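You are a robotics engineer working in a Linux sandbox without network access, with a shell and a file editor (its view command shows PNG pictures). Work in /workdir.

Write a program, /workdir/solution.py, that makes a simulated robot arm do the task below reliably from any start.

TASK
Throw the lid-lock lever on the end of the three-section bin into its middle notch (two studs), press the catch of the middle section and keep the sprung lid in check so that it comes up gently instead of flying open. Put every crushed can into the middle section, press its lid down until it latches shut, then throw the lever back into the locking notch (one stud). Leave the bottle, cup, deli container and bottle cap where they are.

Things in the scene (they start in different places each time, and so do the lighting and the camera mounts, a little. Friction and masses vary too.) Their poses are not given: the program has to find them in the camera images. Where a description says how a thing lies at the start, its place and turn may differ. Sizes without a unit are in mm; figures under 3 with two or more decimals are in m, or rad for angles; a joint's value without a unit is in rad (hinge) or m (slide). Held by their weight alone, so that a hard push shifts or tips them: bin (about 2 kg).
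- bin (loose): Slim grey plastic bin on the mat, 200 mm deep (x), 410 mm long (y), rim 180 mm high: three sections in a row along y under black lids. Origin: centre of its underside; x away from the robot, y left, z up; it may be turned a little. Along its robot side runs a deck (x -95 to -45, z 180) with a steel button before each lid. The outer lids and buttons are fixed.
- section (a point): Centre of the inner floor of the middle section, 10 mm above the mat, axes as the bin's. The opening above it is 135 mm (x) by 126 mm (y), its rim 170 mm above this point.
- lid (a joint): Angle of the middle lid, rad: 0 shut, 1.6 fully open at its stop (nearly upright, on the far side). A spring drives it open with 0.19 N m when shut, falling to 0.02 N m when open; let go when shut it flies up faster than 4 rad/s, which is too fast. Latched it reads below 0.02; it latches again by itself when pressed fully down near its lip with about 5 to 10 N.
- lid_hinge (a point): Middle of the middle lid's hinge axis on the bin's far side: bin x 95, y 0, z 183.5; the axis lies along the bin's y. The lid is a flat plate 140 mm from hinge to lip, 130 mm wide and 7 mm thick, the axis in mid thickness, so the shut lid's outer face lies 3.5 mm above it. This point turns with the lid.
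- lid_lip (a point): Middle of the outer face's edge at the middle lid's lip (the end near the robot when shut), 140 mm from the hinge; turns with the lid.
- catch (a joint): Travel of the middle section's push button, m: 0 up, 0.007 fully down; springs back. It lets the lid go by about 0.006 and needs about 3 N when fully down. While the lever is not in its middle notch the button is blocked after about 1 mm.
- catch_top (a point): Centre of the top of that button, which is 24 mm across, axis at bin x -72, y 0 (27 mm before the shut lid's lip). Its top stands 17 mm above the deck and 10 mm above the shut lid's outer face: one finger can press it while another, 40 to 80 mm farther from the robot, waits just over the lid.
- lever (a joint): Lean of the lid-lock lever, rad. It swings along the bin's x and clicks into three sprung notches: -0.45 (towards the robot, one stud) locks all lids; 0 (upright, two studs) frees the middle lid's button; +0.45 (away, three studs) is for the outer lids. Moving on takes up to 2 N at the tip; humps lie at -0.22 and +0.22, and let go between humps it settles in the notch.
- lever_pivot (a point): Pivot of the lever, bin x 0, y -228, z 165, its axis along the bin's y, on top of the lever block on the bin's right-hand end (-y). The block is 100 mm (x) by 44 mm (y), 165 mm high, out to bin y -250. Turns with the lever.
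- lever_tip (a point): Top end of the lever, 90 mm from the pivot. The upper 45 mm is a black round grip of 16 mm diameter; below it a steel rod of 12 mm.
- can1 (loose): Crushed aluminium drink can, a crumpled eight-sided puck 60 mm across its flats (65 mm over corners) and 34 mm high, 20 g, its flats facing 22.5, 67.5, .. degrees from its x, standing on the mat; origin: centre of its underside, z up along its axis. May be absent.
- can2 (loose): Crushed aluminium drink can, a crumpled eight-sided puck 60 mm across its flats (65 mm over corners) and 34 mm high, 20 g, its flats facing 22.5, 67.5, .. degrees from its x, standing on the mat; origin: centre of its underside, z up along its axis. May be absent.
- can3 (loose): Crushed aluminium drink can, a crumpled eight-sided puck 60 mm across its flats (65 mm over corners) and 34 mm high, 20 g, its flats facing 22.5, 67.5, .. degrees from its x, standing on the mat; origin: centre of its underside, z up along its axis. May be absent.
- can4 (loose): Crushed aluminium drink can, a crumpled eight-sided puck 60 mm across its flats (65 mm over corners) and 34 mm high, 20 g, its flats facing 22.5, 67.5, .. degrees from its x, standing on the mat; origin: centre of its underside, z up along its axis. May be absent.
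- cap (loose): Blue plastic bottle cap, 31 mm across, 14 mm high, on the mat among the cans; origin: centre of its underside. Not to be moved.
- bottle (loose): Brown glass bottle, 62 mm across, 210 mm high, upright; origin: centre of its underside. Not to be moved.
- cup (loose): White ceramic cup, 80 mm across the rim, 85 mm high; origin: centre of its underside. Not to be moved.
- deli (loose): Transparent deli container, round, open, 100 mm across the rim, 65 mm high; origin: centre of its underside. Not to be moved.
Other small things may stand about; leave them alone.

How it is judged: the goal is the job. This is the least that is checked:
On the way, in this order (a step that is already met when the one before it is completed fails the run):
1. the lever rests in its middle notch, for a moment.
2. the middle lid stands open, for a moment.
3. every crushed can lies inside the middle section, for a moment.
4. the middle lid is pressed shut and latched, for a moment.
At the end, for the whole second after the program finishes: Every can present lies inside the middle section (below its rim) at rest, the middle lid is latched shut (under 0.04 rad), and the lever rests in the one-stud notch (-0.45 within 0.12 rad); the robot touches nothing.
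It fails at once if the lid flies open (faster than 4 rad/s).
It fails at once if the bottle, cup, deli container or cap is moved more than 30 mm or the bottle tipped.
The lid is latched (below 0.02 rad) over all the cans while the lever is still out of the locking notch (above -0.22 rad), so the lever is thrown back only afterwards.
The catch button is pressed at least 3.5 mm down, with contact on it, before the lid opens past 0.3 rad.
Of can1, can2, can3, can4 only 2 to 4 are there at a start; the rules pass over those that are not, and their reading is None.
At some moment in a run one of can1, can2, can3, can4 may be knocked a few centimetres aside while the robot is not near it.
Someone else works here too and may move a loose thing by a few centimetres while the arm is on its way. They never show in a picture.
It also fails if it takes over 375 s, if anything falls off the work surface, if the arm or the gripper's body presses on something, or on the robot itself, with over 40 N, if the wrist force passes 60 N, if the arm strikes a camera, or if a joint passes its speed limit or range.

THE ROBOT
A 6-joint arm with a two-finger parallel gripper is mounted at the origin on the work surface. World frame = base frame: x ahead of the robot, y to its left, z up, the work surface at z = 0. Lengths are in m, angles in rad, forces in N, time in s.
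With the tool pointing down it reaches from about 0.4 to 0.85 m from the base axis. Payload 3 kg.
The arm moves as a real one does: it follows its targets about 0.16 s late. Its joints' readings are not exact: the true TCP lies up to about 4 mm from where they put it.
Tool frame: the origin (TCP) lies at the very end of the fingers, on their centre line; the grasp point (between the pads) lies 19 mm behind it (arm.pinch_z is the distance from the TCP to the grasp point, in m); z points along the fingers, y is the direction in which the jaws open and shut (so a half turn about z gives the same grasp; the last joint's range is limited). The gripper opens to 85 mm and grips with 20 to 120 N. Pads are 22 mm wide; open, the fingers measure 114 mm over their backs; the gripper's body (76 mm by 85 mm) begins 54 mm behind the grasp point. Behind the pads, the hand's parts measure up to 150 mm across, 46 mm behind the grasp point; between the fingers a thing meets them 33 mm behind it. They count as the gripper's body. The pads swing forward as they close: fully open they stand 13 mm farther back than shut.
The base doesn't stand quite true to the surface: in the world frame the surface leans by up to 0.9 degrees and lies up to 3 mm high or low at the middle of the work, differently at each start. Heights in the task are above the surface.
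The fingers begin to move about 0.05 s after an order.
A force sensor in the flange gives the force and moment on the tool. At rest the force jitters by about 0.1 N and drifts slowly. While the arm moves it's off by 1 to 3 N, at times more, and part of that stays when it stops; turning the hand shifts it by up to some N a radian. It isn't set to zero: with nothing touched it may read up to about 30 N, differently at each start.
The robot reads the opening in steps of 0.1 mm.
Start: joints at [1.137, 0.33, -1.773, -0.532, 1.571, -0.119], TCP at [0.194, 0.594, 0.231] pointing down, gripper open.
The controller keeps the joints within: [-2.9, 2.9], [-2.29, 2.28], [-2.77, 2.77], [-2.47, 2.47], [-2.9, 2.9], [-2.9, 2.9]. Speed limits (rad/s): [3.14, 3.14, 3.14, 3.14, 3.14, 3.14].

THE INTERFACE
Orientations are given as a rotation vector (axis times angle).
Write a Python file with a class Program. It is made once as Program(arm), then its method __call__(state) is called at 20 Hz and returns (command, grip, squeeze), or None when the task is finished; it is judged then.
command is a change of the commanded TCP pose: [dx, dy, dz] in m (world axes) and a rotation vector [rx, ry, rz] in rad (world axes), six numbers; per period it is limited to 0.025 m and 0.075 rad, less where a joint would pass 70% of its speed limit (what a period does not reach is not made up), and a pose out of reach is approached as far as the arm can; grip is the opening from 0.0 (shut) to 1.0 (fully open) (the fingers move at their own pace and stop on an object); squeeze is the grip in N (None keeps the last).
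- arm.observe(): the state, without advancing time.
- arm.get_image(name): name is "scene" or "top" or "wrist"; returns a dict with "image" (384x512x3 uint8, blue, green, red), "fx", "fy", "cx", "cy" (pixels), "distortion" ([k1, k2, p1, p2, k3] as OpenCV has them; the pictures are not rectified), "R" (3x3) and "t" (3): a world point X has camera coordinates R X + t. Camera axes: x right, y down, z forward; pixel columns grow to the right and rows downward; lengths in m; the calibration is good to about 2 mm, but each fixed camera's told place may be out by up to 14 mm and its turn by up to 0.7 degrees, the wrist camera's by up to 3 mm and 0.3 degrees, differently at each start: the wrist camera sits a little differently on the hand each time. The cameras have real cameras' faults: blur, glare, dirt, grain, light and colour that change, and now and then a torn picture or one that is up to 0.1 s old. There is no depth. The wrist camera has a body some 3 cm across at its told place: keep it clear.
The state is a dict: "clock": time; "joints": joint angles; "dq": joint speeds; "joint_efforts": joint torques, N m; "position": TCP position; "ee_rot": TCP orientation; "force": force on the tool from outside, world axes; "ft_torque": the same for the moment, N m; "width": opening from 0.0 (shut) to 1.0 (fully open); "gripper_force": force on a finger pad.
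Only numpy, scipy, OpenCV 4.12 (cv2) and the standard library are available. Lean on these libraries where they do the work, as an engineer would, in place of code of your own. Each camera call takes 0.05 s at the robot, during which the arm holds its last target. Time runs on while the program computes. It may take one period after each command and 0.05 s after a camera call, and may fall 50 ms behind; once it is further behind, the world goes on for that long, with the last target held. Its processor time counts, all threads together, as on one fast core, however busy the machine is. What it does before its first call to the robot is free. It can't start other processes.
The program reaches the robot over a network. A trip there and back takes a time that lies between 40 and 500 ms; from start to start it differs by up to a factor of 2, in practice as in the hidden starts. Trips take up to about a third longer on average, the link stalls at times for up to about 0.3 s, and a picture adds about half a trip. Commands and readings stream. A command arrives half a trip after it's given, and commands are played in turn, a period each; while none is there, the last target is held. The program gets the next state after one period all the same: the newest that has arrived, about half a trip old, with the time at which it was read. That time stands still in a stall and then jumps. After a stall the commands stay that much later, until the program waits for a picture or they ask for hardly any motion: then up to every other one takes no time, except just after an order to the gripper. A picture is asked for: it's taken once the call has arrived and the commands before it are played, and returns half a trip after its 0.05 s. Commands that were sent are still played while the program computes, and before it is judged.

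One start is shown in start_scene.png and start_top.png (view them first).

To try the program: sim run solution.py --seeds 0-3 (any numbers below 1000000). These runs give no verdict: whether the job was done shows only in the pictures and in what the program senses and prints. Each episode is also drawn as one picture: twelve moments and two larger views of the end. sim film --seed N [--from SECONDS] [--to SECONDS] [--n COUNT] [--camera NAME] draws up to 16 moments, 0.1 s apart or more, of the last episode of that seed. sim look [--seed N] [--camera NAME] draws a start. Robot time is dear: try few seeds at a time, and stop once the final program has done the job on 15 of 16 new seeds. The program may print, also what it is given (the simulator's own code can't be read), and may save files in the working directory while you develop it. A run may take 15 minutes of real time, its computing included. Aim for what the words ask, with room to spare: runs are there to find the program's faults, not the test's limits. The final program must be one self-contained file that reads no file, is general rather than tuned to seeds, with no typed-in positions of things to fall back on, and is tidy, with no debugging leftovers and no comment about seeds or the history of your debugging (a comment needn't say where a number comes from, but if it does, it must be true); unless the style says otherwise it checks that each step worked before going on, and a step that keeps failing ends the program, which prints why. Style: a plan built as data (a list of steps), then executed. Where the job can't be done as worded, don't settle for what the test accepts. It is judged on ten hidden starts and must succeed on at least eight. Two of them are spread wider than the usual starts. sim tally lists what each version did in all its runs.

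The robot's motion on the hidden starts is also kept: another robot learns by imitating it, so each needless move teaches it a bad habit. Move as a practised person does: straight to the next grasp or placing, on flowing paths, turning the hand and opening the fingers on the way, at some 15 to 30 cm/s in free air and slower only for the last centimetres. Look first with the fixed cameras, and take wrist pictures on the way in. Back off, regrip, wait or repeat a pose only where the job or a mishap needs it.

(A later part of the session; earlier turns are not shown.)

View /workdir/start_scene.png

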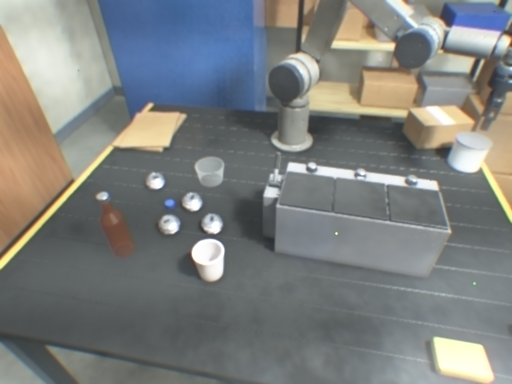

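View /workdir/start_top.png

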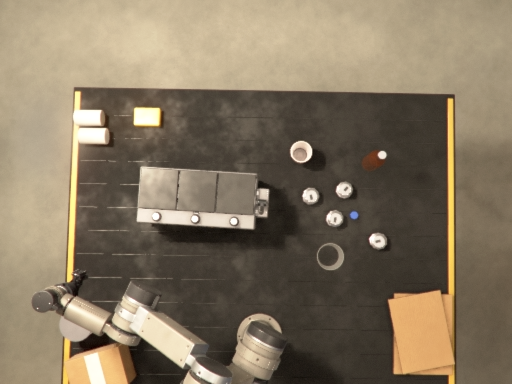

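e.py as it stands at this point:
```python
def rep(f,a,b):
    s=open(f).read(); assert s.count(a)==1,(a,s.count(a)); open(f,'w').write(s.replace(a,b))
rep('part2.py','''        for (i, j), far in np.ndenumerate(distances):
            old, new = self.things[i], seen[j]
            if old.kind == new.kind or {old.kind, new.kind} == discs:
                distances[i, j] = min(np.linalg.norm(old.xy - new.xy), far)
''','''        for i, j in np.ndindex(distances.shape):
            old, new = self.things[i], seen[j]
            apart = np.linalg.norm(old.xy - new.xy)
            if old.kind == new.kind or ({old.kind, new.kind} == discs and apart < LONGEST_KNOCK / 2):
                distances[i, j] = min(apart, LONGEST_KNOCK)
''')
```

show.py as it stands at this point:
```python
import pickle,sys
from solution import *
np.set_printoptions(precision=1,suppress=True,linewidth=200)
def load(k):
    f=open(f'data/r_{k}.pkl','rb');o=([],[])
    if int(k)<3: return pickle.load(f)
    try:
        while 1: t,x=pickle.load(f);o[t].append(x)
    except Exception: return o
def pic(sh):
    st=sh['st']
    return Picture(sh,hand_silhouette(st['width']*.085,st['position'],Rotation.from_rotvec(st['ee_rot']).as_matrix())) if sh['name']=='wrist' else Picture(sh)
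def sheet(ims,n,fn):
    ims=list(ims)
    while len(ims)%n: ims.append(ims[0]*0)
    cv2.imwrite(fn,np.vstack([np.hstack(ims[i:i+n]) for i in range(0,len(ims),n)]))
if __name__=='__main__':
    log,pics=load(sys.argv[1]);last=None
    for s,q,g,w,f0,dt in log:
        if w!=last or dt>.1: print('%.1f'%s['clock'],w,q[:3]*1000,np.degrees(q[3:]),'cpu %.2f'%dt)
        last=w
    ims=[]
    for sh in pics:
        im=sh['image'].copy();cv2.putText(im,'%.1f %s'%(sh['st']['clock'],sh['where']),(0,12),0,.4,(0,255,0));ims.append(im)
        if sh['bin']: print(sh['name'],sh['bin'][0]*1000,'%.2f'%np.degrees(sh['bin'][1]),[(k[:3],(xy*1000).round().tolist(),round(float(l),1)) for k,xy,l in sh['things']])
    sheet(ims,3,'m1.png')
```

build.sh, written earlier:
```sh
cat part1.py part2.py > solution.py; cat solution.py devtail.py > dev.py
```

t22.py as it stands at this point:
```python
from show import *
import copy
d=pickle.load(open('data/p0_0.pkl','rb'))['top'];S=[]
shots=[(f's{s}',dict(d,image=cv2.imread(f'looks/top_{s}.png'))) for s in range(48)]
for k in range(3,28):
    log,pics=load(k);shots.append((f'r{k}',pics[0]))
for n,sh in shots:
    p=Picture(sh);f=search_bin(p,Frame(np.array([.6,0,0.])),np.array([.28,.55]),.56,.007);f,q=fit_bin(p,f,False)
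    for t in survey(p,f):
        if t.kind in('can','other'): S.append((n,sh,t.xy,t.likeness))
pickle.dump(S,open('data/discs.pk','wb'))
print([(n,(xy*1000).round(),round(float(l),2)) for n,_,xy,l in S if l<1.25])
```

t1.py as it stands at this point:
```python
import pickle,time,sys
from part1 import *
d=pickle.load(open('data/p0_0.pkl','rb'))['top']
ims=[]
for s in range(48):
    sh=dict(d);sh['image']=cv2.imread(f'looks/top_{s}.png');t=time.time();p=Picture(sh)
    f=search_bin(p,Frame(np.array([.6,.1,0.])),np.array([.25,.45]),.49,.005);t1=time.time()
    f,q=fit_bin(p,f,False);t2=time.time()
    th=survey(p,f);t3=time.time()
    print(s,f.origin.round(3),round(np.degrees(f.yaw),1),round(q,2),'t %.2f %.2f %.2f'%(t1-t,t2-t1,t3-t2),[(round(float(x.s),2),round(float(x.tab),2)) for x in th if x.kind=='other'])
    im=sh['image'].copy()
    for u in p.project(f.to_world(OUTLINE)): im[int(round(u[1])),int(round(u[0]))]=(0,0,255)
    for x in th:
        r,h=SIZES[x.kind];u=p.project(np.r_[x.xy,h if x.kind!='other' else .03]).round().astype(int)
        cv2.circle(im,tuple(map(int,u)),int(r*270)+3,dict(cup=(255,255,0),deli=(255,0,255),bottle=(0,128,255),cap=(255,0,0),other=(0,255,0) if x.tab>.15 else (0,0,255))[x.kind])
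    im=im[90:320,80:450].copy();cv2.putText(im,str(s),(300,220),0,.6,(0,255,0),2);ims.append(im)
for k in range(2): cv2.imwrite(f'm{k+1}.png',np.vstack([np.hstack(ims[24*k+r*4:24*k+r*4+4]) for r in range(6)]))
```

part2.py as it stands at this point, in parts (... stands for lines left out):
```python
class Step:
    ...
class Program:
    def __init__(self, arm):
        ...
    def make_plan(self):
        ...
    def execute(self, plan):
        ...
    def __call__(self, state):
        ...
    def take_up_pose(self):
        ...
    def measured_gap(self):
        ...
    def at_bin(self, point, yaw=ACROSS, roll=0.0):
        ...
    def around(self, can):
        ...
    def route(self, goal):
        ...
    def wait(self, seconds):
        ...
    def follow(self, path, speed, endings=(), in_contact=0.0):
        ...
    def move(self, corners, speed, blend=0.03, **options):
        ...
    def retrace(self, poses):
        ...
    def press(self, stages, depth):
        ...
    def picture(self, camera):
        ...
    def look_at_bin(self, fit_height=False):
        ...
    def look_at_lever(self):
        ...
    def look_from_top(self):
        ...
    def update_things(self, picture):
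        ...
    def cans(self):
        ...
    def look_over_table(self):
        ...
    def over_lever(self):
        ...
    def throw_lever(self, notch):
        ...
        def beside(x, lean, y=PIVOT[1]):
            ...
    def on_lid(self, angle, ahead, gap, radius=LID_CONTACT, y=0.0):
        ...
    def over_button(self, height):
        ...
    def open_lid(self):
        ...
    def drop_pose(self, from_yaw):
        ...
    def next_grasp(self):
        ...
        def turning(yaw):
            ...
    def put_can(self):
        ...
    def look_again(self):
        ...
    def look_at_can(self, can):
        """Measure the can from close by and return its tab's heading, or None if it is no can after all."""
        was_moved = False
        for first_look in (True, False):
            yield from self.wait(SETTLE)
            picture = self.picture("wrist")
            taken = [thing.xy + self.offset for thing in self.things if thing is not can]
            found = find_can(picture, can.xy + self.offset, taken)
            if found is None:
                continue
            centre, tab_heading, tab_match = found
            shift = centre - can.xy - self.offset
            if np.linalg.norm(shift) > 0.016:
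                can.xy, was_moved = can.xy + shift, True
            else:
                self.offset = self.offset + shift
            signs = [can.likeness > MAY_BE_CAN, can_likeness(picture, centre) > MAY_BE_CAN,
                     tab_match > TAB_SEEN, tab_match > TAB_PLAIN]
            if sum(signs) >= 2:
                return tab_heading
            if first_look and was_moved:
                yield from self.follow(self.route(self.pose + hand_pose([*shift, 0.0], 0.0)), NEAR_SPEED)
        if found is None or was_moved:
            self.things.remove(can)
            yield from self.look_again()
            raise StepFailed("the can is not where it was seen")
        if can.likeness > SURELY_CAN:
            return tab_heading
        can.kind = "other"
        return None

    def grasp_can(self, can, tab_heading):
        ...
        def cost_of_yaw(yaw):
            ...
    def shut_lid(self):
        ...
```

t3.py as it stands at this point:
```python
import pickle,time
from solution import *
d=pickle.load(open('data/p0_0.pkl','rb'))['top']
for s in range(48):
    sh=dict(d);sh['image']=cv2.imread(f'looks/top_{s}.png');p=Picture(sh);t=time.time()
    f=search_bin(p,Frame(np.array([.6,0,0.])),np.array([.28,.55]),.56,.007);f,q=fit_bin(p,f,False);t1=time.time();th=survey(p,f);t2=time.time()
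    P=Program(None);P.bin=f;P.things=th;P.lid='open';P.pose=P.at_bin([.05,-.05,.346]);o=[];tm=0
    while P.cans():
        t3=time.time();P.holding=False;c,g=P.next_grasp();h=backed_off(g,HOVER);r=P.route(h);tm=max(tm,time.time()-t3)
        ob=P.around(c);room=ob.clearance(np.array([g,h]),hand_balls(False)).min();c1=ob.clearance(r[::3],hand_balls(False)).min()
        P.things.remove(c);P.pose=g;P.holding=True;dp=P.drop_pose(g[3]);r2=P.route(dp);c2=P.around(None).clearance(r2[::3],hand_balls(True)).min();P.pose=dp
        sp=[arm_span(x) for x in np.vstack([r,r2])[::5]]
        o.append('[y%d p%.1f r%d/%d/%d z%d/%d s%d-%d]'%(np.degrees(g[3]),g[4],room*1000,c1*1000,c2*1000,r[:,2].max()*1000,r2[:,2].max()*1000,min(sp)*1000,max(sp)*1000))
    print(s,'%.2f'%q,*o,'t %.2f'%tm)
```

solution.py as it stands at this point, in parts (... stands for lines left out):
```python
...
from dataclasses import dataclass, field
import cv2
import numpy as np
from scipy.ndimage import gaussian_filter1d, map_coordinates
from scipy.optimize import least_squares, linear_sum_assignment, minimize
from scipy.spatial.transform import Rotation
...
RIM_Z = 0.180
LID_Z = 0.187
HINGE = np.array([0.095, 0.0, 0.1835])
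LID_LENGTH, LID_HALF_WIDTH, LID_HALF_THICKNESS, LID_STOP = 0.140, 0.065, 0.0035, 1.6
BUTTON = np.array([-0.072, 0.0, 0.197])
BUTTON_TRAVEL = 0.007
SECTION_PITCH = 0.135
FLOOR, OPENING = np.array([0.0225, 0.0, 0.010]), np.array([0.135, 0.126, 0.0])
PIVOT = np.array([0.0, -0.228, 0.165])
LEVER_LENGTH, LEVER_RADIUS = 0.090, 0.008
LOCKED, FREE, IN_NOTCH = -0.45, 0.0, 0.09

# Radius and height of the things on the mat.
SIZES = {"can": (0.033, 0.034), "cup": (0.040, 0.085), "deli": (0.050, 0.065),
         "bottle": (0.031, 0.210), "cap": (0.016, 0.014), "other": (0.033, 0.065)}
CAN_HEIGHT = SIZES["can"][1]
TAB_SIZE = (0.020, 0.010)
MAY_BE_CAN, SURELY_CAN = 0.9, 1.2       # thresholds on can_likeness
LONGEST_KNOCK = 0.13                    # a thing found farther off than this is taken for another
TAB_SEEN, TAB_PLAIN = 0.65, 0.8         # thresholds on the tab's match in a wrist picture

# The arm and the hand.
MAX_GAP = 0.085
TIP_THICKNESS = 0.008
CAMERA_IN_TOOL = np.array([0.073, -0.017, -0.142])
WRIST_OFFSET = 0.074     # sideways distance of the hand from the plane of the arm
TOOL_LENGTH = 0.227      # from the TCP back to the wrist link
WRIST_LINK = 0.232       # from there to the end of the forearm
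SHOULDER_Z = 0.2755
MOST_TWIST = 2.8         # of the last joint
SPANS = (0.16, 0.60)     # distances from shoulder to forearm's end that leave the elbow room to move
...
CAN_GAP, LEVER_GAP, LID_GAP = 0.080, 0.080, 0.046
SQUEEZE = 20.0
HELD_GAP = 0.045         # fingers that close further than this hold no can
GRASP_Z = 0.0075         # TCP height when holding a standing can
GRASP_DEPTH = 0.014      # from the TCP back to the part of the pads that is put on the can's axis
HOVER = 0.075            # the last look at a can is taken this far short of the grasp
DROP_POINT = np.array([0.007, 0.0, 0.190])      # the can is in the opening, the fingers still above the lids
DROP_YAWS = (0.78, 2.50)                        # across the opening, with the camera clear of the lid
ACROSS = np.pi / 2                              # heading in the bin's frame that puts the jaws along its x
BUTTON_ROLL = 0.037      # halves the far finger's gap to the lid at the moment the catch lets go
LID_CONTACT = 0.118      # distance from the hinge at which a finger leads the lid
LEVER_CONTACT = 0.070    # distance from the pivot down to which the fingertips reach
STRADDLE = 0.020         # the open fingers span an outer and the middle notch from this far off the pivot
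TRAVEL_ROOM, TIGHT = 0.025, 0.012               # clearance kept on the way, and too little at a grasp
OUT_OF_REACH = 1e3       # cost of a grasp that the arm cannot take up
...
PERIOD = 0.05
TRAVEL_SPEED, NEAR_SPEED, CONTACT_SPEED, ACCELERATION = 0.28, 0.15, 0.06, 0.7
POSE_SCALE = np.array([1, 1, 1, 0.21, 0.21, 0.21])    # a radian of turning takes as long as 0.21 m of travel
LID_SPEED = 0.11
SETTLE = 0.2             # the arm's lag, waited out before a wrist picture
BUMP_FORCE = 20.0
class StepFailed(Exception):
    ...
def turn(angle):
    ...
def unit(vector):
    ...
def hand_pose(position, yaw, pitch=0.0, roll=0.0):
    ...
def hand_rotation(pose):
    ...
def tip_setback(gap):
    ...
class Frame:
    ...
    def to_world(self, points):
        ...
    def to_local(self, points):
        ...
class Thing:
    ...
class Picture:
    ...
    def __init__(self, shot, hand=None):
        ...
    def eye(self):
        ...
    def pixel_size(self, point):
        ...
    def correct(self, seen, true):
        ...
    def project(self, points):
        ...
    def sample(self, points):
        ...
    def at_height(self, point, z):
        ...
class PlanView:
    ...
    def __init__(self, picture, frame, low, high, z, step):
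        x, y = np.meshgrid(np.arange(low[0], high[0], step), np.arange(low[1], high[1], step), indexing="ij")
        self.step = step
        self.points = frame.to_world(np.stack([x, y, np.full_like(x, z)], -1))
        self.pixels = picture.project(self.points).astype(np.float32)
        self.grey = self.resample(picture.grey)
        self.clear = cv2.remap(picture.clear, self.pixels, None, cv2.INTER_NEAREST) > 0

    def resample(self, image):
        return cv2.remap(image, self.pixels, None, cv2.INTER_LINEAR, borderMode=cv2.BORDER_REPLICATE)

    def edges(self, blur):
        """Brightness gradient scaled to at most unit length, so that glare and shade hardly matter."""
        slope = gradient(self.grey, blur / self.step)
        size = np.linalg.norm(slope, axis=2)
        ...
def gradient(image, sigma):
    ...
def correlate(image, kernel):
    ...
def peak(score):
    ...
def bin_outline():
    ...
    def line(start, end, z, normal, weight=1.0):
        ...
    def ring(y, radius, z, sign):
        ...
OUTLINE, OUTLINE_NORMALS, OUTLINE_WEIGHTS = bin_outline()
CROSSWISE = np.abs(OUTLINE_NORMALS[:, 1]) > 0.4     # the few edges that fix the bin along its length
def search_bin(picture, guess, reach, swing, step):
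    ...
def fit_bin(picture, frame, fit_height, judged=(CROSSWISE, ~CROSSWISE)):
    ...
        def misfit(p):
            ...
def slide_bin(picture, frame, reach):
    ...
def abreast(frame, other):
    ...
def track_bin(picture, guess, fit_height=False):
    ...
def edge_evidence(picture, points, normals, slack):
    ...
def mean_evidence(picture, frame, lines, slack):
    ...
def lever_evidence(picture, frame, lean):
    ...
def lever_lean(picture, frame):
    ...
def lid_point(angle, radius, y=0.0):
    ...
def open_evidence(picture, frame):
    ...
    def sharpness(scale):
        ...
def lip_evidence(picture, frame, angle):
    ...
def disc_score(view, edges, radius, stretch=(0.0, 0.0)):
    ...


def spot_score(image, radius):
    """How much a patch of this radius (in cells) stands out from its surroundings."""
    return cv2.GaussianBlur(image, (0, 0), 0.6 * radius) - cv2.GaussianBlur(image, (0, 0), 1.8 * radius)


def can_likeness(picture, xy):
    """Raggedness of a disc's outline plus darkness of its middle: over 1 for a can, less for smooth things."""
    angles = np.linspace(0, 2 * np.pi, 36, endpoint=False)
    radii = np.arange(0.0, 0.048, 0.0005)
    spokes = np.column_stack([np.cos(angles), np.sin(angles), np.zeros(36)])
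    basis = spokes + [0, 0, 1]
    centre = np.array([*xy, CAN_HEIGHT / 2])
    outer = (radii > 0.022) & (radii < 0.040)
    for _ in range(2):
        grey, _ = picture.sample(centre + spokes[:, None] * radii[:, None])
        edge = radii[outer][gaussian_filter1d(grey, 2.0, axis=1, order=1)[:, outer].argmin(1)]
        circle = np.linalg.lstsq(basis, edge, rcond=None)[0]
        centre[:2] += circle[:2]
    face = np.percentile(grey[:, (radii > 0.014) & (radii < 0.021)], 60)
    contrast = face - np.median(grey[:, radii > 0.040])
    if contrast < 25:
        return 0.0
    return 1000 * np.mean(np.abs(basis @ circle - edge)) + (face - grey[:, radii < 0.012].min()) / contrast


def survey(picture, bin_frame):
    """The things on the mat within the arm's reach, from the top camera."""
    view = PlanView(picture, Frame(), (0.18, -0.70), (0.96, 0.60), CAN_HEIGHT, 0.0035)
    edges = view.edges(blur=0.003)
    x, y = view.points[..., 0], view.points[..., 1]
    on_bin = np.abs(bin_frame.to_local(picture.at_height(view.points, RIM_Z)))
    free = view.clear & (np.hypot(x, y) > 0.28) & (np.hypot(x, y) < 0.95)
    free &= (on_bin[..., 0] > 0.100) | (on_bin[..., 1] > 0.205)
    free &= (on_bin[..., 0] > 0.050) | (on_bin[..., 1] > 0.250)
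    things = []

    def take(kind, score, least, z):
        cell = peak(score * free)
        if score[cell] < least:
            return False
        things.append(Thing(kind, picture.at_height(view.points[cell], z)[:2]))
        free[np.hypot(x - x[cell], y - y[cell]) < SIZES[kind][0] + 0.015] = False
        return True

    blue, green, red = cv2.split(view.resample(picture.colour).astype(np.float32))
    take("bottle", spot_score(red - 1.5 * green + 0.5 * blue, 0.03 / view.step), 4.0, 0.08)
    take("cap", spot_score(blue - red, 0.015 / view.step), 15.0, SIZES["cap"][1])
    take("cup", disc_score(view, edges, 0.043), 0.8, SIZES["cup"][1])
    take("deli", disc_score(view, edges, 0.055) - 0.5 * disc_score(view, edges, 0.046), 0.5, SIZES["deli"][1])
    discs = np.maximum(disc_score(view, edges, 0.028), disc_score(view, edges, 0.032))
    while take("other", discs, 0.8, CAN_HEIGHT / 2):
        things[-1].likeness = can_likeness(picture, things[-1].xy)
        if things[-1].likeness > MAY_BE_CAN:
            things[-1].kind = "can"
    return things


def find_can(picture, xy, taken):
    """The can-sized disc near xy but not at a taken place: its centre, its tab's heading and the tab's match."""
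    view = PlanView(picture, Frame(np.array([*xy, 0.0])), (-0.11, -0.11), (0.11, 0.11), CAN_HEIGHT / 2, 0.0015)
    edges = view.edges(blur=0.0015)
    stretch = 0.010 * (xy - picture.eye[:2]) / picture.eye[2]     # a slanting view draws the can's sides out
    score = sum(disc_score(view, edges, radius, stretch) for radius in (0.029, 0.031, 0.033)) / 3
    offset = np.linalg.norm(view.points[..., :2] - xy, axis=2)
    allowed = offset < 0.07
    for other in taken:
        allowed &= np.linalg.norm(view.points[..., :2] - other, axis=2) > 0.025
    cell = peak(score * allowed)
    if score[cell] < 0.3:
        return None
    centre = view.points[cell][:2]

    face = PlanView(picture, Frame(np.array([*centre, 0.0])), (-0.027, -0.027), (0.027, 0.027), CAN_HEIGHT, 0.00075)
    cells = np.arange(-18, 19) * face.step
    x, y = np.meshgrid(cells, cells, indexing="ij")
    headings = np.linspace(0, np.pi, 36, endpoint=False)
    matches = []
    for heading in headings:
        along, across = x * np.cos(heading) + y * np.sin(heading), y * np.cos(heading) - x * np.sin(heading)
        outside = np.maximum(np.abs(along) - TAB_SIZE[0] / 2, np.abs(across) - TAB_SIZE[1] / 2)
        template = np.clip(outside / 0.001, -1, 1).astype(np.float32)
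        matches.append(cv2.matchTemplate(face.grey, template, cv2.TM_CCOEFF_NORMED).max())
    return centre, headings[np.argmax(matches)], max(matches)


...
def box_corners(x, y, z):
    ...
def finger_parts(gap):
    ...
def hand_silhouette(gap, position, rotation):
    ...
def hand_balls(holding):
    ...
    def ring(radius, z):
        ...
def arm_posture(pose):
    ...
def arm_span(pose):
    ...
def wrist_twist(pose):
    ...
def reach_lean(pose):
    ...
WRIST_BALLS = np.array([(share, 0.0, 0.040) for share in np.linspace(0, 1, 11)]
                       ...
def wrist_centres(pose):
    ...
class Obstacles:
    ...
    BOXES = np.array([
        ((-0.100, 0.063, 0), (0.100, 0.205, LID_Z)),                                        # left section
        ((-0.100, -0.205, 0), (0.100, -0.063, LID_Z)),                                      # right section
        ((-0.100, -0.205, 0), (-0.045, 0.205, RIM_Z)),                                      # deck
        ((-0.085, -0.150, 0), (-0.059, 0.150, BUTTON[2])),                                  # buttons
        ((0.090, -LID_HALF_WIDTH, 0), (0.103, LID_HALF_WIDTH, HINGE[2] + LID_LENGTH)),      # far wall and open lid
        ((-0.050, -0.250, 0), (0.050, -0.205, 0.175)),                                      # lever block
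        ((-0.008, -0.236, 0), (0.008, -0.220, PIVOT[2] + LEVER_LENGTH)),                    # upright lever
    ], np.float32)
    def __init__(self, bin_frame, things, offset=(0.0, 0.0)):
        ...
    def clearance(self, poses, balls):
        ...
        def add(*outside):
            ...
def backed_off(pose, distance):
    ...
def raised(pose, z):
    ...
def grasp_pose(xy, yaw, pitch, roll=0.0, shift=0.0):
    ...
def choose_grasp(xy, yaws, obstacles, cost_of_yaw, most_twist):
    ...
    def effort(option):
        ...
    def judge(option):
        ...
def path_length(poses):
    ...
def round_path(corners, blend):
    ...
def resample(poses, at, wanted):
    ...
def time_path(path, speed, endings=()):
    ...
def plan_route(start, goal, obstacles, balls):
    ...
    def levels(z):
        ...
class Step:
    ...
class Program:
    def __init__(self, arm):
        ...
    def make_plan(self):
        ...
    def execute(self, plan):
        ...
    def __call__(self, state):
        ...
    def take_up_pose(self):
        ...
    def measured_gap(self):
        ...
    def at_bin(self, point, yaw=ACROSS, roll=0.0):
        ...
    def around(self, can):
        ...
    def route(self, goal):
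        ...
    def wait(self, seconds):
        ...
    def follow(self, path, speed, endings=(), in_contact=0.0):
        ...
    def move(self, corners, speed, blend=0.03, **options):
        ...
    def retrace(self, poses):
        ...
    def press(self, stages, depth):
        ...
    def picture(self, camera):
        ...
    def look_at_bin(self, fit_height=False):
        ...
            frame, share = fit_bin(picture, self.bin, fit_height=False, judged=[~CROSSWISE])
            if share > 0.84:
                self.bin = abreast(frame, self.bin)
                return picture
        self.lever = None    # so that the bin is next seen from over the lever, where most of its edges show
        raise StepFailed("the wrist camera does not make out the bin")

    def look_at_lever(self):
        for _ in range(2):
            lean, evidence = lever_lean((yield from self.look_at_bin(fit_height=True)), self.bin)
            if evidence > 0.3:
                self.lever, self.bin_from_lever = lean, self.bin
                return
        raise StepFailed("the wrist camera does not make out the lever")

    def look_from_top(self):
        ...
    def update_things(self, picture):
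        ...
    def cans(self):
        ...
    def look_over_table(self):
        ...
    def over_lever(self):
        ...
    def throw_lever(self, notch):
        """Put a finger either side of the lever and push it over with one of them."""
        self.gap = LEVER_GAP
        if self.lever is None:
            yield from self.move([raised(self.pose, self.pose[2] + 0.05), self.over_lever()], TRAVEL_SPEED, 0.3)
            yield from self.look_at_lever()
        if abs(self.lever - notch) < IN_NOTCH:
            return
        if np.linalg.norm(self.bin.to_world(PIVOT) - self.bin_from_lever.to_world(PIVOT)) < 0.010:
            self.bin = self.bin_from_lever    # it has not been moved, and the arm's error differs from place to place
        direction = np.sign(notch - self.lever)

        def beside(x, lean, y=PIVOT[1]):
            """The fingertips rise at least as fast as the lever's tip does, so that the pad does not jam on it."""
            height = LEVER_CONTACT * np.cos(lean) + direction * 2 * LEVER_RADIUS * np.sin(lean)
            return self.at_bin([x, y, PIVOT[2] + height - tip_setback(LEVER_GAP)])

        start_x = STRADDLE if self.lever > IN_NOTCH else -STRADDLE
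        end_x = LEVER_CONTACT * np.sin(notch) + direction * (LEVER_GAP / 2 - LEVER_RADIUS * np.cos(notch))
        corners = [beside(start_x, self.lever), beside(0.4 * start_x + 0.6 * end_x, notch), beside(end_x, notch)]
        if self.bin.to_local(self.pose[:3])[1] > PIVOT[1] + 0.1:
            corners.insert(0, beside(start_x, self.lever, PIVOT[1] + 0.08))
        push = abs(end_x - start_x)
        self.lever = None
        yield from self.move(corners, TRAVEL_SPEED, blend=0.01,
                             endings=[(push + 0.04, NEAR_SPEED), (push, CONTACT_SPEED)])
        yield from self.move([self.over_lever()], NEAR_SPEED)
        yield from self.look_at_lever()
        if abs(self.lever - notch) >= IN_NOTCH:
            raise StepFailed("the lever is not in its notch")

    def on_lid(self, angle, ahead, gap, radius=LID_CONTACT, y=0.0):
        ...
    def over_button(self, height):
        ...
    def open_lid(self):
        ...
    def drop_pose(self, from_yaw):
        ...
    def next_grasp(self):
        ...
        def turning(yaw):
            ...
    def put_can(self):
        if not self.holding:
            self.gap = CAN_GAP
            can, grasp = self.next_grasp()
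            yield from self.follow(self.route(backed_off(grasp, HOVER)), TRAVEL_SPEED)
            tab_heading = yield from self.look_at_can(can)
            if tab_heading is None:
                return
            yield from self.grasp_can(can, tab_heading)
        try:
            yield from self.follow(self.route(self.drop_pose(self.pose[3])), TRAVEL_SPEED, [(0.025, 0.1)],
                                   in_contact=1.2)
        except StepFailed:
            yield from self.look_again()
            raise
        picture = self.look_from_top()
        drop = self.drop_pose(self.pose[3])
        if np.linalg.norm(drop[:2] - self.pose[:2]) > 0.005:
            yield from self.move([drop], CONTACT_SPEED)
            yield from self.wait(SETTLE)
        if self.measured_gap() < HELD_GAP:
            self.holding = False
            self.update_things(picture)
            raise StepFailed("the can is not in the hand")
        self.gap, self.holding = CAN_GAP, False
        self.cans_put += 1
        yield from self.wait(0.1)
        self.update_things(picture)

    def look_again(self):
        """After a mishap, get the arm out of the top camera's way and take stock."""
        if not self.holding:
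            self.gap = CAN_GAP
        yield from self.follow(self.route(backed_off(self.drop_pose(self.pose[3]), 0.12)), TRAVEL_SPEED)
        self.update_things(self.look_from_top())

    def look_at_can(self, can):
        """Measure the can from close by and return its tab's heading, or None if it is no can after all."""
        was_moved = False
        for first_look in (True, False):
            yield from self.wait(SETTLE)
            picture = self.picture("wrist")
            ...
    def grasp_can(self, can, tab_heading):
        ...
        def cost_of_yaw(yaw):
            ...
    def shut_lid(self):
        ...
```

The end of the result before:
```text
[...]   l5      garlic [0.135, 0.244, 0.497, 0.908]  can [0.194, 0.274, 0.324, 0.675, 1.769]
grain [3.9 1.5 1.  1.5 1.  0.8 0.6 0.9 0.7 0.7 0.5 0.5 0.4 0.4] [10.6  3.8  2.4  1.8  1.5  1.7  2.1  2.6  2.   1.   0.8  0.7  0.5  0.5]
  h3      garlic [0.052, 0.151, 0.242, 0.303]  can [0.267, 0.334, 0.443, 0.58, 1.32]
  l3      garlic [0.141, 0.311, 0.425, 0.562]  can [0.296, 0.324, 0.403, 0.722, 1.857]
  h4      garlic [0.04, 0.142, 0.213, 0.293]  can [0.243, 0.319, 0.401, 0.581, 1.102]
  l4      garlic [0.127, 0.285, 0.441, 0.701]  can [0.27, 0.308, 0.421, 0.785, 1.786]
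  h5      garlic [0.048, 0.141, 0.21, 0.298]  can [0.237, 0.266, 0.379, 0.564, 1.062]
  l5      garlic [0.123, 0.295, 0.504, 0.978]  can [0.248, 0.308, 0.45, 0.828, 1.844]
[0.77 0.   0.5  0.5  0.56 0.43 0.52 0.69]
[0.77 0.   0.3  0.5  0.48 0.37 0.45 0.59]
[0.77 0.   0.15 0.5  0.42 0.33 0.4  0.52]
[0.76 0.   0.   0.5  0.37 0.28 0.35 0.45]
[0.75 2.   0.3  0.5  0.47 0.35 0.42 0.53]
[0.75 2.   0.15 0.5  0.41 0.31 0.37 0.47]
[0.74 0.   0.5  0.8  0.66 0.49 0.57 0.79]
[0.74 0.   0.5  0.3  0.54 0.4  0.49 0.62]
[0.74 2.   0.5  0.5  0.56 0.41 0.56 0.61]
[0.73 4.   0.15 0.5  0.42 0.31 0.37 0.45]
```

```bash
cd /workdir && cp part1.py part1.bak && cat > e.py <<'E'
def rep(f,a,b):
    s=open(f).read(); assert s.count(a)==1,(a,s.count(a)); open(f,'w').write(s.replace(a,b))
s=open('part1.py').read();i=s.index('def can_likeness');j=s.index('def survey')
open('part1.py','w').write(s[:i]+'''def can_likeness(picture, xy):
    """A light disc's corners and dents (in mm) plus the darkness of its middle: high for a can, low if smooth."""
    angles = np.linspace(0, 2 * np.pi, 64, endpoint=False)
    radii = np.arange(0.0, 0.046, 0.0005)
    spokes = np.column_stack([np.cos(angles), np.sin(angles)])
    view = PlanView(picture, Frame(np.array([*xy, 0.0])), (-0.06, -0.06), (0.06, 0.06), CAN_HEIGHT / 2, 0.001)
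    smooth = cv2.GaussianBlur(view.resample(picture.grey, cv2.INTER_CUBIC), (0, 0), 0.0018 / view.step)
    centre = np.array([0.06, 0.06])
    for _ in range(3):
        cells = (centre + spokes[:, None] * radii[:, None]) / view.step
        grey = map_coordinates(smooth, np.moveaxis(cells, -1, 0), order=1, mode="nearest")
        face, mat = np.percentile(grey[:, (radii > 0.014) & (radii < 0.021)], 60), np.median(grey[:, radii > 0.040])
        if face - mat < 25:
            return 0.0
        light = (grey - mat) / (face - mat)
        outline = 0.0005 * np.clip((light[:, radii > 0.016] - 0.25) / 0.1, 0, 1).sum(1)
        centre = centre + 2 * outline @ spokes / len(angles)
    waves = 2000 * np.abs(np.fft.rfft(outline)) / len(angles)
    corners, dents = np.linalg.norm(waves[8:11]), np.linalg.norm(waves[3:8])
    return corners + 0.3 * dents + 0.5 * (1 - light[:, radii < 0.012].min())


'''+s[j:])
rep('part1.py','''    def resample(self, image):
        return cv2.remap(image, self.pixels, None, cv2.INTER_LINEAR,''','''    def resample(self, image, interpolation=cv2.INTER_LINEAR):
        return cv2.remap(image, self.pixels, None, interpolation,''')
E
python3 e.py; sh build.sh; cat > t26.py <<'E'
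from show import *
import time
np.set_printoptions(precision=2,linewidth=220)
S=pickle.load(open('data/discs.pk','rb'));rng=np.random.default_rng(0)
for var in('plain','jit','bright','blur','grain'):
    X=[];Y=[]
    for n,sh,xy,l in S:
        Y.append(np.hypot(*(xy-[.36,0]))<.07 and l<.95);im=sh['image'].astype(np.float32)
        if var=='bright':
            p=Picture(sh);v=p.sample(np.array([[*xy,.017]])+[[.017,0,0],[-.017,0,0],[0,.017,0],[0,-.017,0]])[0].mean()
            if v<245: im=im*330/v
        if var=='blur': im=cv2.GaussianBlur(im,(0,0),.8)
        if var=='grain': im=im+rng.normal(0,8,im.shape)
        X.append(can_likeness(Picture(dict(sh,image=np.clip(im,0,255).astype(np.uint8))),xy+(var=='jit')*rng.uniform(-.003,.003,2)))
    X=np.array(X);Y=np.array(Y);print(var,'garlic top',np.sort(X[Y])[-8:],'can low',np.sort(X[~Y])[:10])
W=[];G=[]
for k in range(3,28):
    log,pics=load(k)
    for sh in pics:
        if sh['name']!='wrist' or not sh['bin']: continue
        p=pic(sh);th=[Thing(*x) for x in sh['things']]
        if sh['where'][0]=='look_at_can':
            c=min(th,key=lambda x:np.linalg.norm(x.xy-sh['st']['position'][:2]));r=find_can(p,c.xy,[x.xy for x in th if x is not c])
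            if r: W.append((round(float(can_likeness(p,r[0])),2),k,round(float(r[2]),2),c.xy.round(2).tolist()))
        elif sh['where'][1]=='look_at_lever' and sh['st']['clock']>30:
            for c in th:
                if c.kind=='other' and c.xy[0]<.45:
                    r=find_can(p,c.xy,[])
                    if r and p.sample(np.array([[*r[0],.017]])+.04*np.array([[1,0,0],[-1,0,0],[0,1,0],[0,-1,0]]))[1].all(): G.append((round(float(can_likeness(p,r[0])),2),round(float(r[2]),2)))
print(sorted(W)[:10],len(W));print(G)
E
python3 t26.py
```

```text
plain garlic top [0.34 0.35 0.35 0.36 0.37 0.4  0.41 0.44] can low [0.63 0.68 0.68 0.68 0.68 0.7  0.74 0.75 0.75 0.76]
jit garlic top [0.35 0.35 0.35 0.36 0.37 0.4  0.41 0.44] can low [0.64 0.67 0.67 0.68 0.68 0.7  0.75 0.75 0.75 0.76]
bright garlic top [0.31 0.33 0.34 0.34 0.34 0.35 0.36 0.44] can low [0.63 0.68 0.68 0.68 0.68 0.7  0.72 0.74 0.75 0.75]
blur garlic top [0.28 0.29 0.3  0.3  0.31 0.31 0.32 0.39] can low [0.39 0.43 0.45 0.45 0.45 0.48 0.48 0.48 0.53 0.53]
grain garlic top [0.39 0.39 0.39 0.41 0.42 0.45 0.55 0.55] can low [0.59 0.65 0.73 0.74 0.76 0.76 0.79 0.79 0.79 0.79]
[(0.71, 20, 0.1, [0.4, -0.33]), (0.74, 23, 0.0, [0.4, -0.33]), (0.75, 10, 0.89, [0.58, -0.11]), (0.75, 17, 0.0, [0.4, -0.33]), (0.85, 9, 0.96, [0.51, -0.4]), (0.91, 14, 0.84, [0.58, -0.11]), (0.92, 25, 0.89, [0.56, -0.37]), (0.95, 4, 0.57, [0.36, 0.0]), (0.96, 4, 0.55, [0.37, 0.0]), (0.97, 20, 0.93, [0.44, -0.21])] 64
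[(0.18, 0.18), (1.35, 0.72), (0.51, 0.75), (0.25, 0.0), (0.48, 0.46)]
```

```bash
cd /workdir && cat > t27.py <<'E'
from show import *
import solution as S,inspect
np.set_printoptions(precision=2,linewidth=220)
src=inspect.getsource(S.can_likeness).replace("    return corners +","    return corners,dents,1 - light[:, radii < 0.012].min(),smooth,(centre+spokes*(outline[:,None]+.016))*1000\n    return corners +");g=dict(vars(S));exec(src,g);ims=[];A=[]
for k in range(3,28):
    log,pics=load(k)
    for sh in pics:
        if sh['where'][0]=='look_at_can':
            p=pic(sh);th=[Thing(*x) for x in sh['things']];c=min(th,key=lambda x:np.linalg.norm(x.xy-sh['st']['position'][:2]));r=find_can(p,c.xy,[x.xy for x in th if x is not c])
            if not r: continue
            o=g['can_likeness'](p,r[0])
            if o==0: continue
            gar=c.xy[1]>-.03;A.append((*o[:3],gar))
            if gar or o[0]<.5:
                im=cv2.cvtColor(cv2.resize(o[3].clip(0,255).astype(np.uint8),None,fx=3,fy=3),8)
                for P in o[4]: cv2.circle(im,(int(P[1]*3),int(P[0]*3)),1,(0,0,255),-1)
                cv2.putText(im,'%.2f %.2f %.2f'%o[:3],(5,20),0,.7,(0,255,0),2);ims.append(im[:360,:360])
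A=np.array(A);print(A[A[:,3]>0]);print(np.percentile(A[A[:,3]==0],[0,5,50],axis=0));sheet(ims[:8],4,'m2.png')
E
python3 t27.py
```

View /workdir/m2.png

```text
[[0.35 1.72 0.19 1.  ]
 [0.36 1.57 0.23 1.  ]]
[[ 0.22  0.3  -0.02  0.  ]
 [ 0.33  0.53  0.    0.  ]
 [ 0.66  1.35  0.6   0.  ]]
```

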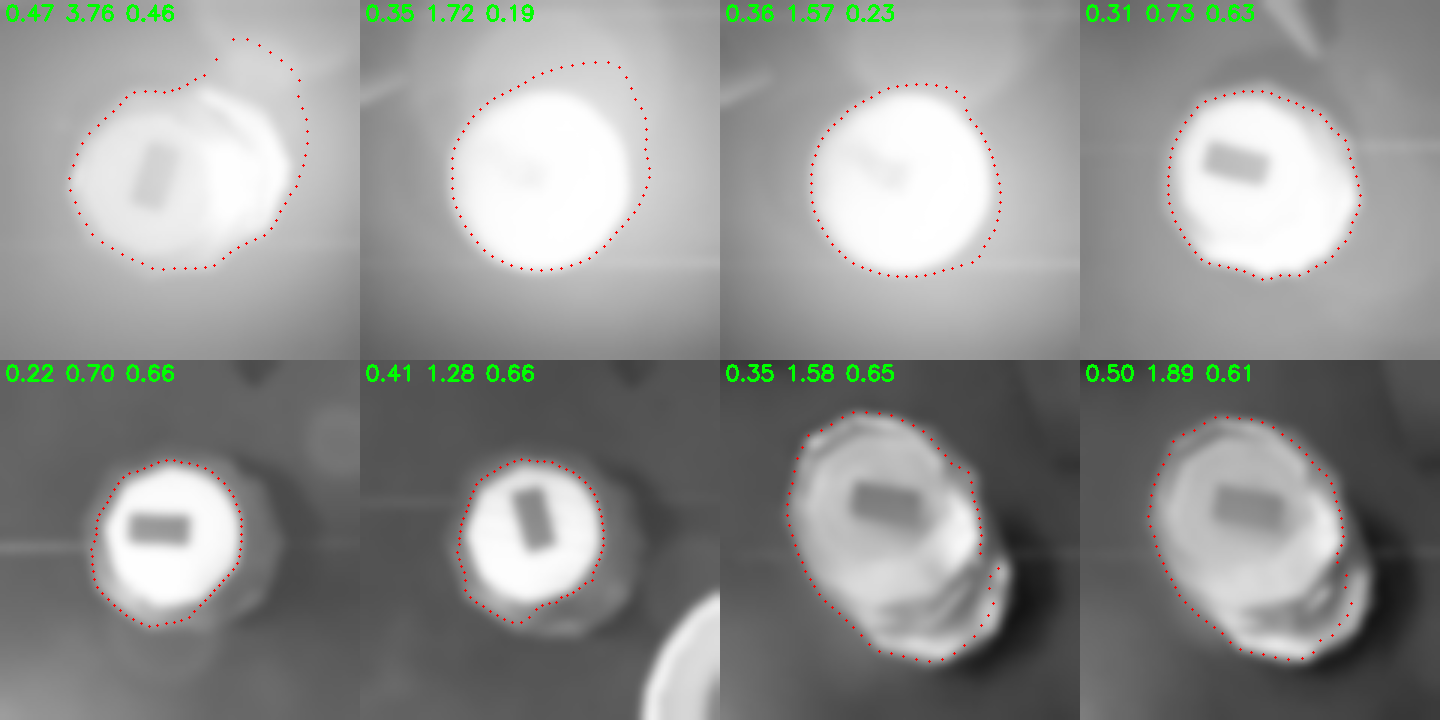

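```bash
cd /workdir && cat > e.py <<'E'
def rep(f,a,b):
    s=open(f).read(); assert s.count(a)==1,(a,s.count(a)); open(f,'w').write(s.replace(a,b))
rep('part1.py','''    """A light disc's corners and dents (in mm) plus the darkness of its middle: high for a can, low if smooth."""
''','''    """A light disc's corners and dents (in mm) and the darkness of its middle, in the top camera's few pixels."""
''')
rep('part1.py','''def find_can(''','''def raggedness(picture, xy):
    """How far, on average, a light disc's outline in a wrist picture strays from a circle."""
    angles = np.linspace(0, 2 * np.pi, 36, endpoint=False)
    radii = np.arange(0.014, 0.048, 0.0005)
    spokes = np.column_stack([np.cos(angles), np.sin(angles), np.zeros(36)])
    basis = spokes + [0, 0, 1]
    centre = np.array([*xy, CAN_HEIGHT / 2])
    rim = (radii > 0.022) & (radii < 0.040)
    for _ in range(2):
        grey, _ = picture.sample(centre + spokes[:, None] * radii[:, None])
        edge = radii[rim][gaussian_filter1d(grey, 2.0, axis=1, order=1)[:, rim].argmin(1)]
        circle = np.linalg.lstsq(basis, edge, rcond=None)[0]
        centre[:2] += circle[:2]
    contrast = np.percentile(grey[:, radii < 0.021], 60) - np.median(grey[:, radii > 0.040])
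    return np.mean(np.abs(basis @ circle - edge)) if contrast > 25 else 0.0


def find_can(''')
rep('part1.py',"MAY_BE_CAN, SURELY_CAN = 0.9, 1.2       # thresholds on can_likeness\n","MAY_BE_CAN, SURELY_CAN = 0.45, 0.65     # thresholds on can_likeness\nRAGGED = 0.0007                         # threshold on raggedness\n")
rep('part2.py',"can_likeness(picture, centre) > MAY_BE_CAN","raggedness(picture, centre) > RAGGED")
E
python3 e.py; sh build.sh; sed -i 's/float(can_likeness(p,r\[0\]))/float(1000*raggedness(p,r[0]))/g' t26.py; sed -i 's/can_likeness(p,r\[0\])/1000*raggedness(p,r[0])/' checks.py; python3 t26.py | tail -2
# planning with the distractor treated as a doubtful can
sed 's/P=Program(None);/P=Program(None);[setattr(x,"kind","can") for x in th if x.kind=="other"];/' t3.py > t3b.py; python3 t3b.py 2>&1 | cut -c1-220 | tail -50
```

```text
[(0.16, 4, 0.57, [0.36, 0.0]), (0.23, 4, 0.55, [0.37, 0.0]), (0.73, 7, 0.94, [0.68, -0.12]), (0.9, 23, 0.92, [0.42, -0.07]), (0.93, 13, 0.94, [0.58, -0.17]), (1.0, 17, 0.93, [0.42, -0.07]), (1.05, 9, 0.94, [0.42, -0.17]), (1.09, 20, 0.91, [0.42, -0.07]), (1.11, 9, 0.96, [0.51, -0.4]), (1.17, 17, 0.92, [0.44, -0.21])] 64
[(0.29, 0.18), (0.23, 0.72), (0.3, 0.75), (0.38, 0.0), (0.32, 0.46)]
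0 0.69 [y80 p0.0 r31/33/17 z351/260 s237-532] [y49 p0.0 r29/16/16 z304/311 s433-497] [y49 p0.0 r89/16/16 z298/312 s401-466] [y79 p-0.2 r19/16/17 z297/296 s332-456] [y49 p0.2 r56/16/16 z244/267 s164-444] t 0.06
1 0.83 [y69 p0.0 r49/30/16 z352/320 s313-437] [y54 p0.0 r19/16/16 z299/290 s197-362] [y54 p0.0 r17/15/15 z299/308 s327-462] [y54 p0.0 r44/16/17 z303/338 s327-424] t 0.05
2 0.85 [y29 p0.0 r18/18/15 z351/302 s397-500] [y43 p0.0 r47/16/16 z282/312 s251-433] [y103 p-0.4 r32/16/20 z247/260 s169-412] t 0.04
3 0.91 [y115 p0.2 r20/29/16 z351/360 s428-517] [y108 p0.0 r43/22/19 z298/312 s382-459] [y33 p0.0 r17/16/17 z305/338 s421-498] [y55 p0.0 r18/16/17 z245/260 s155-431] t 0.06
4 0.83 [y22 p0.0 r24/26/16 z350/340 s379-478] [y37 p0.0 r59/16/16 z306/313 s375-422] [y37 p0.0 r41/16/16 z298/290 s225-407] [y37 p0.0 r42/16/16 z326/362 s378-494] t 0.08
5 0.80 [y42 p0.0 r39/33/15 z352/312 s428-523] [y42 p0.0 r32/16/16 z264/272 s207-437] [y42 p0.2 r22/16/17 z244/266 s175-437] t 0.02
6 0.84 [y111 p0.0 r22/33/19 z352/311 s232-443] [y119 p-0.2 r15/22/15 z365/364 s331-513] [y104 p0.0 r68/22/19 z298/313 s331-408] [y29 p0.0 r25/21/17 z311/314 s331-493] t 0.11
7 0.86 [y51 p0.0 r29/33/17 z352/314 s314-430] [y8 p0.3 r4/11/4 z346/386 s313-599] t 0.40
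8 0.83 [y41 p0.0 r32/33/16 z352/311 s266-482] [y41 p0.0 r31/16/16 z305/312 s378-444] [y-3 p0.0 r20/16/16 z308/314 s378-509] [y102 p0.7 r7/16/6 z245/267 s137-388] t 0.27
9 0.67 [y98 p0.0 r19/33/16 z352/320 s306-433] [y53 p0.0 r47/16/16 z298/313 s307-366] [y83 p0.0 r24/16/16 z308/314 s317-477] t 0.07
10 0.89 [y68 p0.0 r21/25/16 z351/320 s351-539] [y37 p0.0 r50/16/16 z307/313 s421-489] [y37 p0.0 r87/16/17 z300/313 s256-481] [y37 p0.0 r51/16/17 z305/340 s386-503] [y37 p0.0 r19/16/16 z259/260 s162-468] t 0.07
11 0.89 [y71 p-0.4 r18/26/17 z350/368 s335-500] [y-3 p-0.2 r19/16/16 z306/313 s334-440] t 0.10
12 0.54 [y69 p0.0 r19/28/17 z350/371 s419-521] [y24 p0.0 r22/16/16 z308/313 s365-449] [y-5 p0.2 r29/16/16 z270/270 s184-432] t 0.07
13 0.82 [y32 p0.0 r24/28/17 z353/310 s285-464] [y47 p0.0 r28/14/17 z299/327 s362-476] t 0.04
14 0.85 [y82 p0.0 r19/33/17 z352/271 s259-497] [y82 p0.0 r16/16/16 z298/312 s383-500] t 0.05
15 0.83 [y82 p-0.2 r18/28/17 z350/376 s346-534] [y36 p0.0 r69/16/17 z281/311 s245-372] t 0.04
16 0.77 [y55 p0.0 r53/26/16 z351/313 s290-441] [y24 p-0.2 r22/16/17 z304/339 s288-463] t 0.06
17 0.84 [y72 p0.0 r50/31/16 z351/311 s336-488] [y42 p0.0 r42/16/17 z301/314 s375-443] [y42 p0.0 r32/16/16 z302/337 s340-442] t 0.05
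18 0.87 [y62 p0.0 r15/33/15 z351/307 s378-511] [y47 p0.0 r23/16/16 z300/290 s274-408] t 0.04
19 0.83 [y83 p0.0 r59/33/17 z352/312 s204-476] [y38 p0.0 r27/15/15 z306/306 s382-433] [y38 p0.0 r62/15/16 z302/330 s382-492] t 0.06
20 0.85 [y62 p-0.4 r21/28/17 z350/369 s332-442] [y47 p0.0 r45/14/17 z305/329 s330-421] [y47 p0.0 r30/16/17 z282/312 s291-373] [y47 p0.0 r59/16/16 z307/313 s330-443] t 0.07
21 0.77 [y38 p0.0 r57/33/16 z351/327 s354-451] [y38 p0.4 r16/16/16 z347/378 s351-607] t 0.11
22 0.64 [y98 p0.0 r17/30/17 z352/260 s332-538] [y53 p0.0 r28/16/16 z283/306 s429-473] [y53 p0.0 r36/16/17 z301/301 s421-464] [y53 p0.2 r74/16/17 z255/266 s163-439] t 0.05
23 0.83 [y82 p0.0 r55/33/16 z351/335 s398-503] [y37 p0.0 r55/16/17 z308/314 s283-451] [y22 p0.0 r20/15/15 z304/304 s401-506] [y37 p0.0 r26/16/16 z281/290 s154-437] t 0.07
24 0.87 [y69 p0.0 r19/33/16 z352/320 s327-441] [y39 p0.0 r16/16/16 z281/303 s224-350] [y39 p0.0 r18/16/17 z298/313 s306-372] [y39 p0.0 r30/16/16 z307/313 s324-475] t 0.07
25 0.83 [y63 p0.0 r26/33/14 z352/302 s395-496] [y33 p0.0 r16/16/16 z301/336 s276-443] [y48 p0.0 r76/16/17 z299/341 s323-446] [y63 p0.0 r24/16/17 z293/281 s154-407] t 0.05
26 0.93 [y93 p0.0 r22/33/17 z352/320 s430-531] [y47 p0.0 r27/16/17 z263/272 s239-443] [y47 p0.2 r40/16/17 z244/267 s174-442] t 0.02
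27 0.93 [y79 p-0.7 r17/29/17 z351/377 s387-547] [y56 p-0.2 r21/16/17 z260/280 s240-401] [y41 p0.0 r37/16/17 z304/320 s386-468] [y41 p0.0 r92/16/17 z283/313 s386-476] [y42 p0.0 r8/6/6 z241/261 s157-397] t 0.28
28 0.84 [y22 p0.0 r21/30/17 z351/357 s383-481] [y36 p0.0 r58/16/17 z282/312 s300-406] [y36 p0.0 r23/16/16 z298/313 s244-413] t 0.04
29 0.82 [y11 p0.0 r20/31/17 z351/371 s353-483] [y41 p0.0 r28/16/17 z299/313 s279-391] [y41 p0.0 r18/15/15 z302/309 s352-498] t 0.05
30 0.76 [y63 p0.0 r19/33/17 z352/312 s314-497] [y48 p0.0 r51/16/17 z290/313 s394-457] [y48 p0.0 r21/16/17 z250/291 s237-419] [y48 p0.2 r22/16/16 z244/267 s149-407] t 0.06
31 0.89 [y104 p-0.2 r23/33/19 z352/310 s322-474] [y97 p0.0 r22/22/21 z297/290 s271-388] [y90 p0.7 r9/8/9 z245/260 s152-389] t 0.26
32 0.86 [y84 p0.0 r53/33/16 z352/312 s293-520] [y54 p0.0 r27/16/17 z302/337 s429-522] [y54 p0.0 r29/16/17 z304/340 s407-504] [y54 p0.2 r19/16/17 z260/270 s182-442] t 0.05
33 0.71 [y46 p0.6 r16/17/16 z352/378 s353-641] [y39 p0.0 r23/16/16 z283/313 s352-431] t 0.30
34 0.79 [y52 p0.0 r44/32/16 z352/260 s201-488] [y52 p0.0 r31/16/16 z308/314 s387-510] [y52 p0.0 r52/16/17 z301/314 s376-450] [y22 p0.0 r20/16/17 z302/302 s287-416] t 0.07
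35 0.67 [y40 p0.0 r25/33/17 z353/311 s342-484] [y40 p0.0 r48/16/16 z307/313 s378-463] [y40 p0.0 r56/16/17 z302/368 s378-481] [y85 p0.6 r12/12/13 z243/260 s152-397] t 0.07
36 0.82 [y43 p-0.4 r19/32/16 z353/310 s351-490] [y43 p0.0 r31/16/16 z300/313 s384-459] [y43 p0.0 r105/16/17 z302/337 s363-441] [y101 p0.7 r9/16/8 z244/267 s147-394] t 0.26
37 0.78 [y50 p0.0 r15/19/15 z353/310 s353-469] [y20 p0.0 r18/16/17 z282/339 s351-424] [y50 p0.0 r28/16/16 z307/313 s351-521] [y-9 p0.0 r21/16/17 z301/301 s328-389] t 0.07
38 0.83 [y47 p0.0 r47/33/15 z352/304 s323-439] [y46 p0.0 r52/16/17 z297/312 s297-370] [y46 p0.0 r27/16/16 z301/309 s323-509] t 0.04
39 0.78 [y48 p0.0 r17/17/16 z352/338 s416-504] [y77 p-0.2 r18/16/17 z303/290 s286-436] [y47 p0.2 r12/12/16 z246/269 s168-427] t 0.06
40 0.83 [y96 p0.0 r33/25/14 z350/306 s335-446] [y51 p0.0 r57/16/16 z299/313 s298-378] [y51 p0.0 r53/16/17 z302/314 s335-458] [y21 p0.0 r22/16/16 z302/309 s295-374] t 0.05
41 0.72 [y51 p0.0 r20/33/17 z352/314 s390-531] [y51 p0.0 r68/16/16 z304/339 s402-491] [y51 p0.2 r27/16/16 z260/270 s180-455] t 0.05
42 0.69 [y67 p0.0 r22/33/16 z352/314 s387-486] [y22 p0.0 r21/16/16 z302/309 s316-416] t 0.05
43 0.80 [y50 p0.0 r25/33/15 z351/308 s344-461] [y50 p0.0 r30/16/16 z300/314 s308-382] [y50 p0.0 r27/16/17 z304/310 s291-382] t 0.05
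44 0.89 [y55 p-0.2 r18/29/15 z353/310 s332-450] [y55 p0.0 r18/15/17 z306/332 s329-516] [y55 p0.0 r63/16/17 z299/313 s329-440] [y55 p0.0 r65/16/17 z302/314 s329-506] t 0.06
45 0.81 [y66 p0.0 r34/33/16 z352/314 s361-469] [y20 p0.0 r22/16/17 z303/310 s293-393] [y110 p-0.2 r28/16/19 z270/260 s158-368] t 0.05
46 0.92 [y78 p0.0 r31/33/17 z351/311 s411-519] [y48 p0.0 r61/16/17 z302/337 s410-514] [y48 p0.0 r46/16/17 z242/262 s158-420] t 0.05
47 0.76 [y84 p0.0 r23/27/17 z350/337 s440-530] [y38 p0.0 r36/16/17 z282/312 s353-458] [y23 p0.0 r16/16/16 z308/313 s439-494] [y38 p0.0 r17/16/16 z309/314 s432-496] [y53 p0.2 r28/16/17 z245/268 s178-451] t 0.07
```

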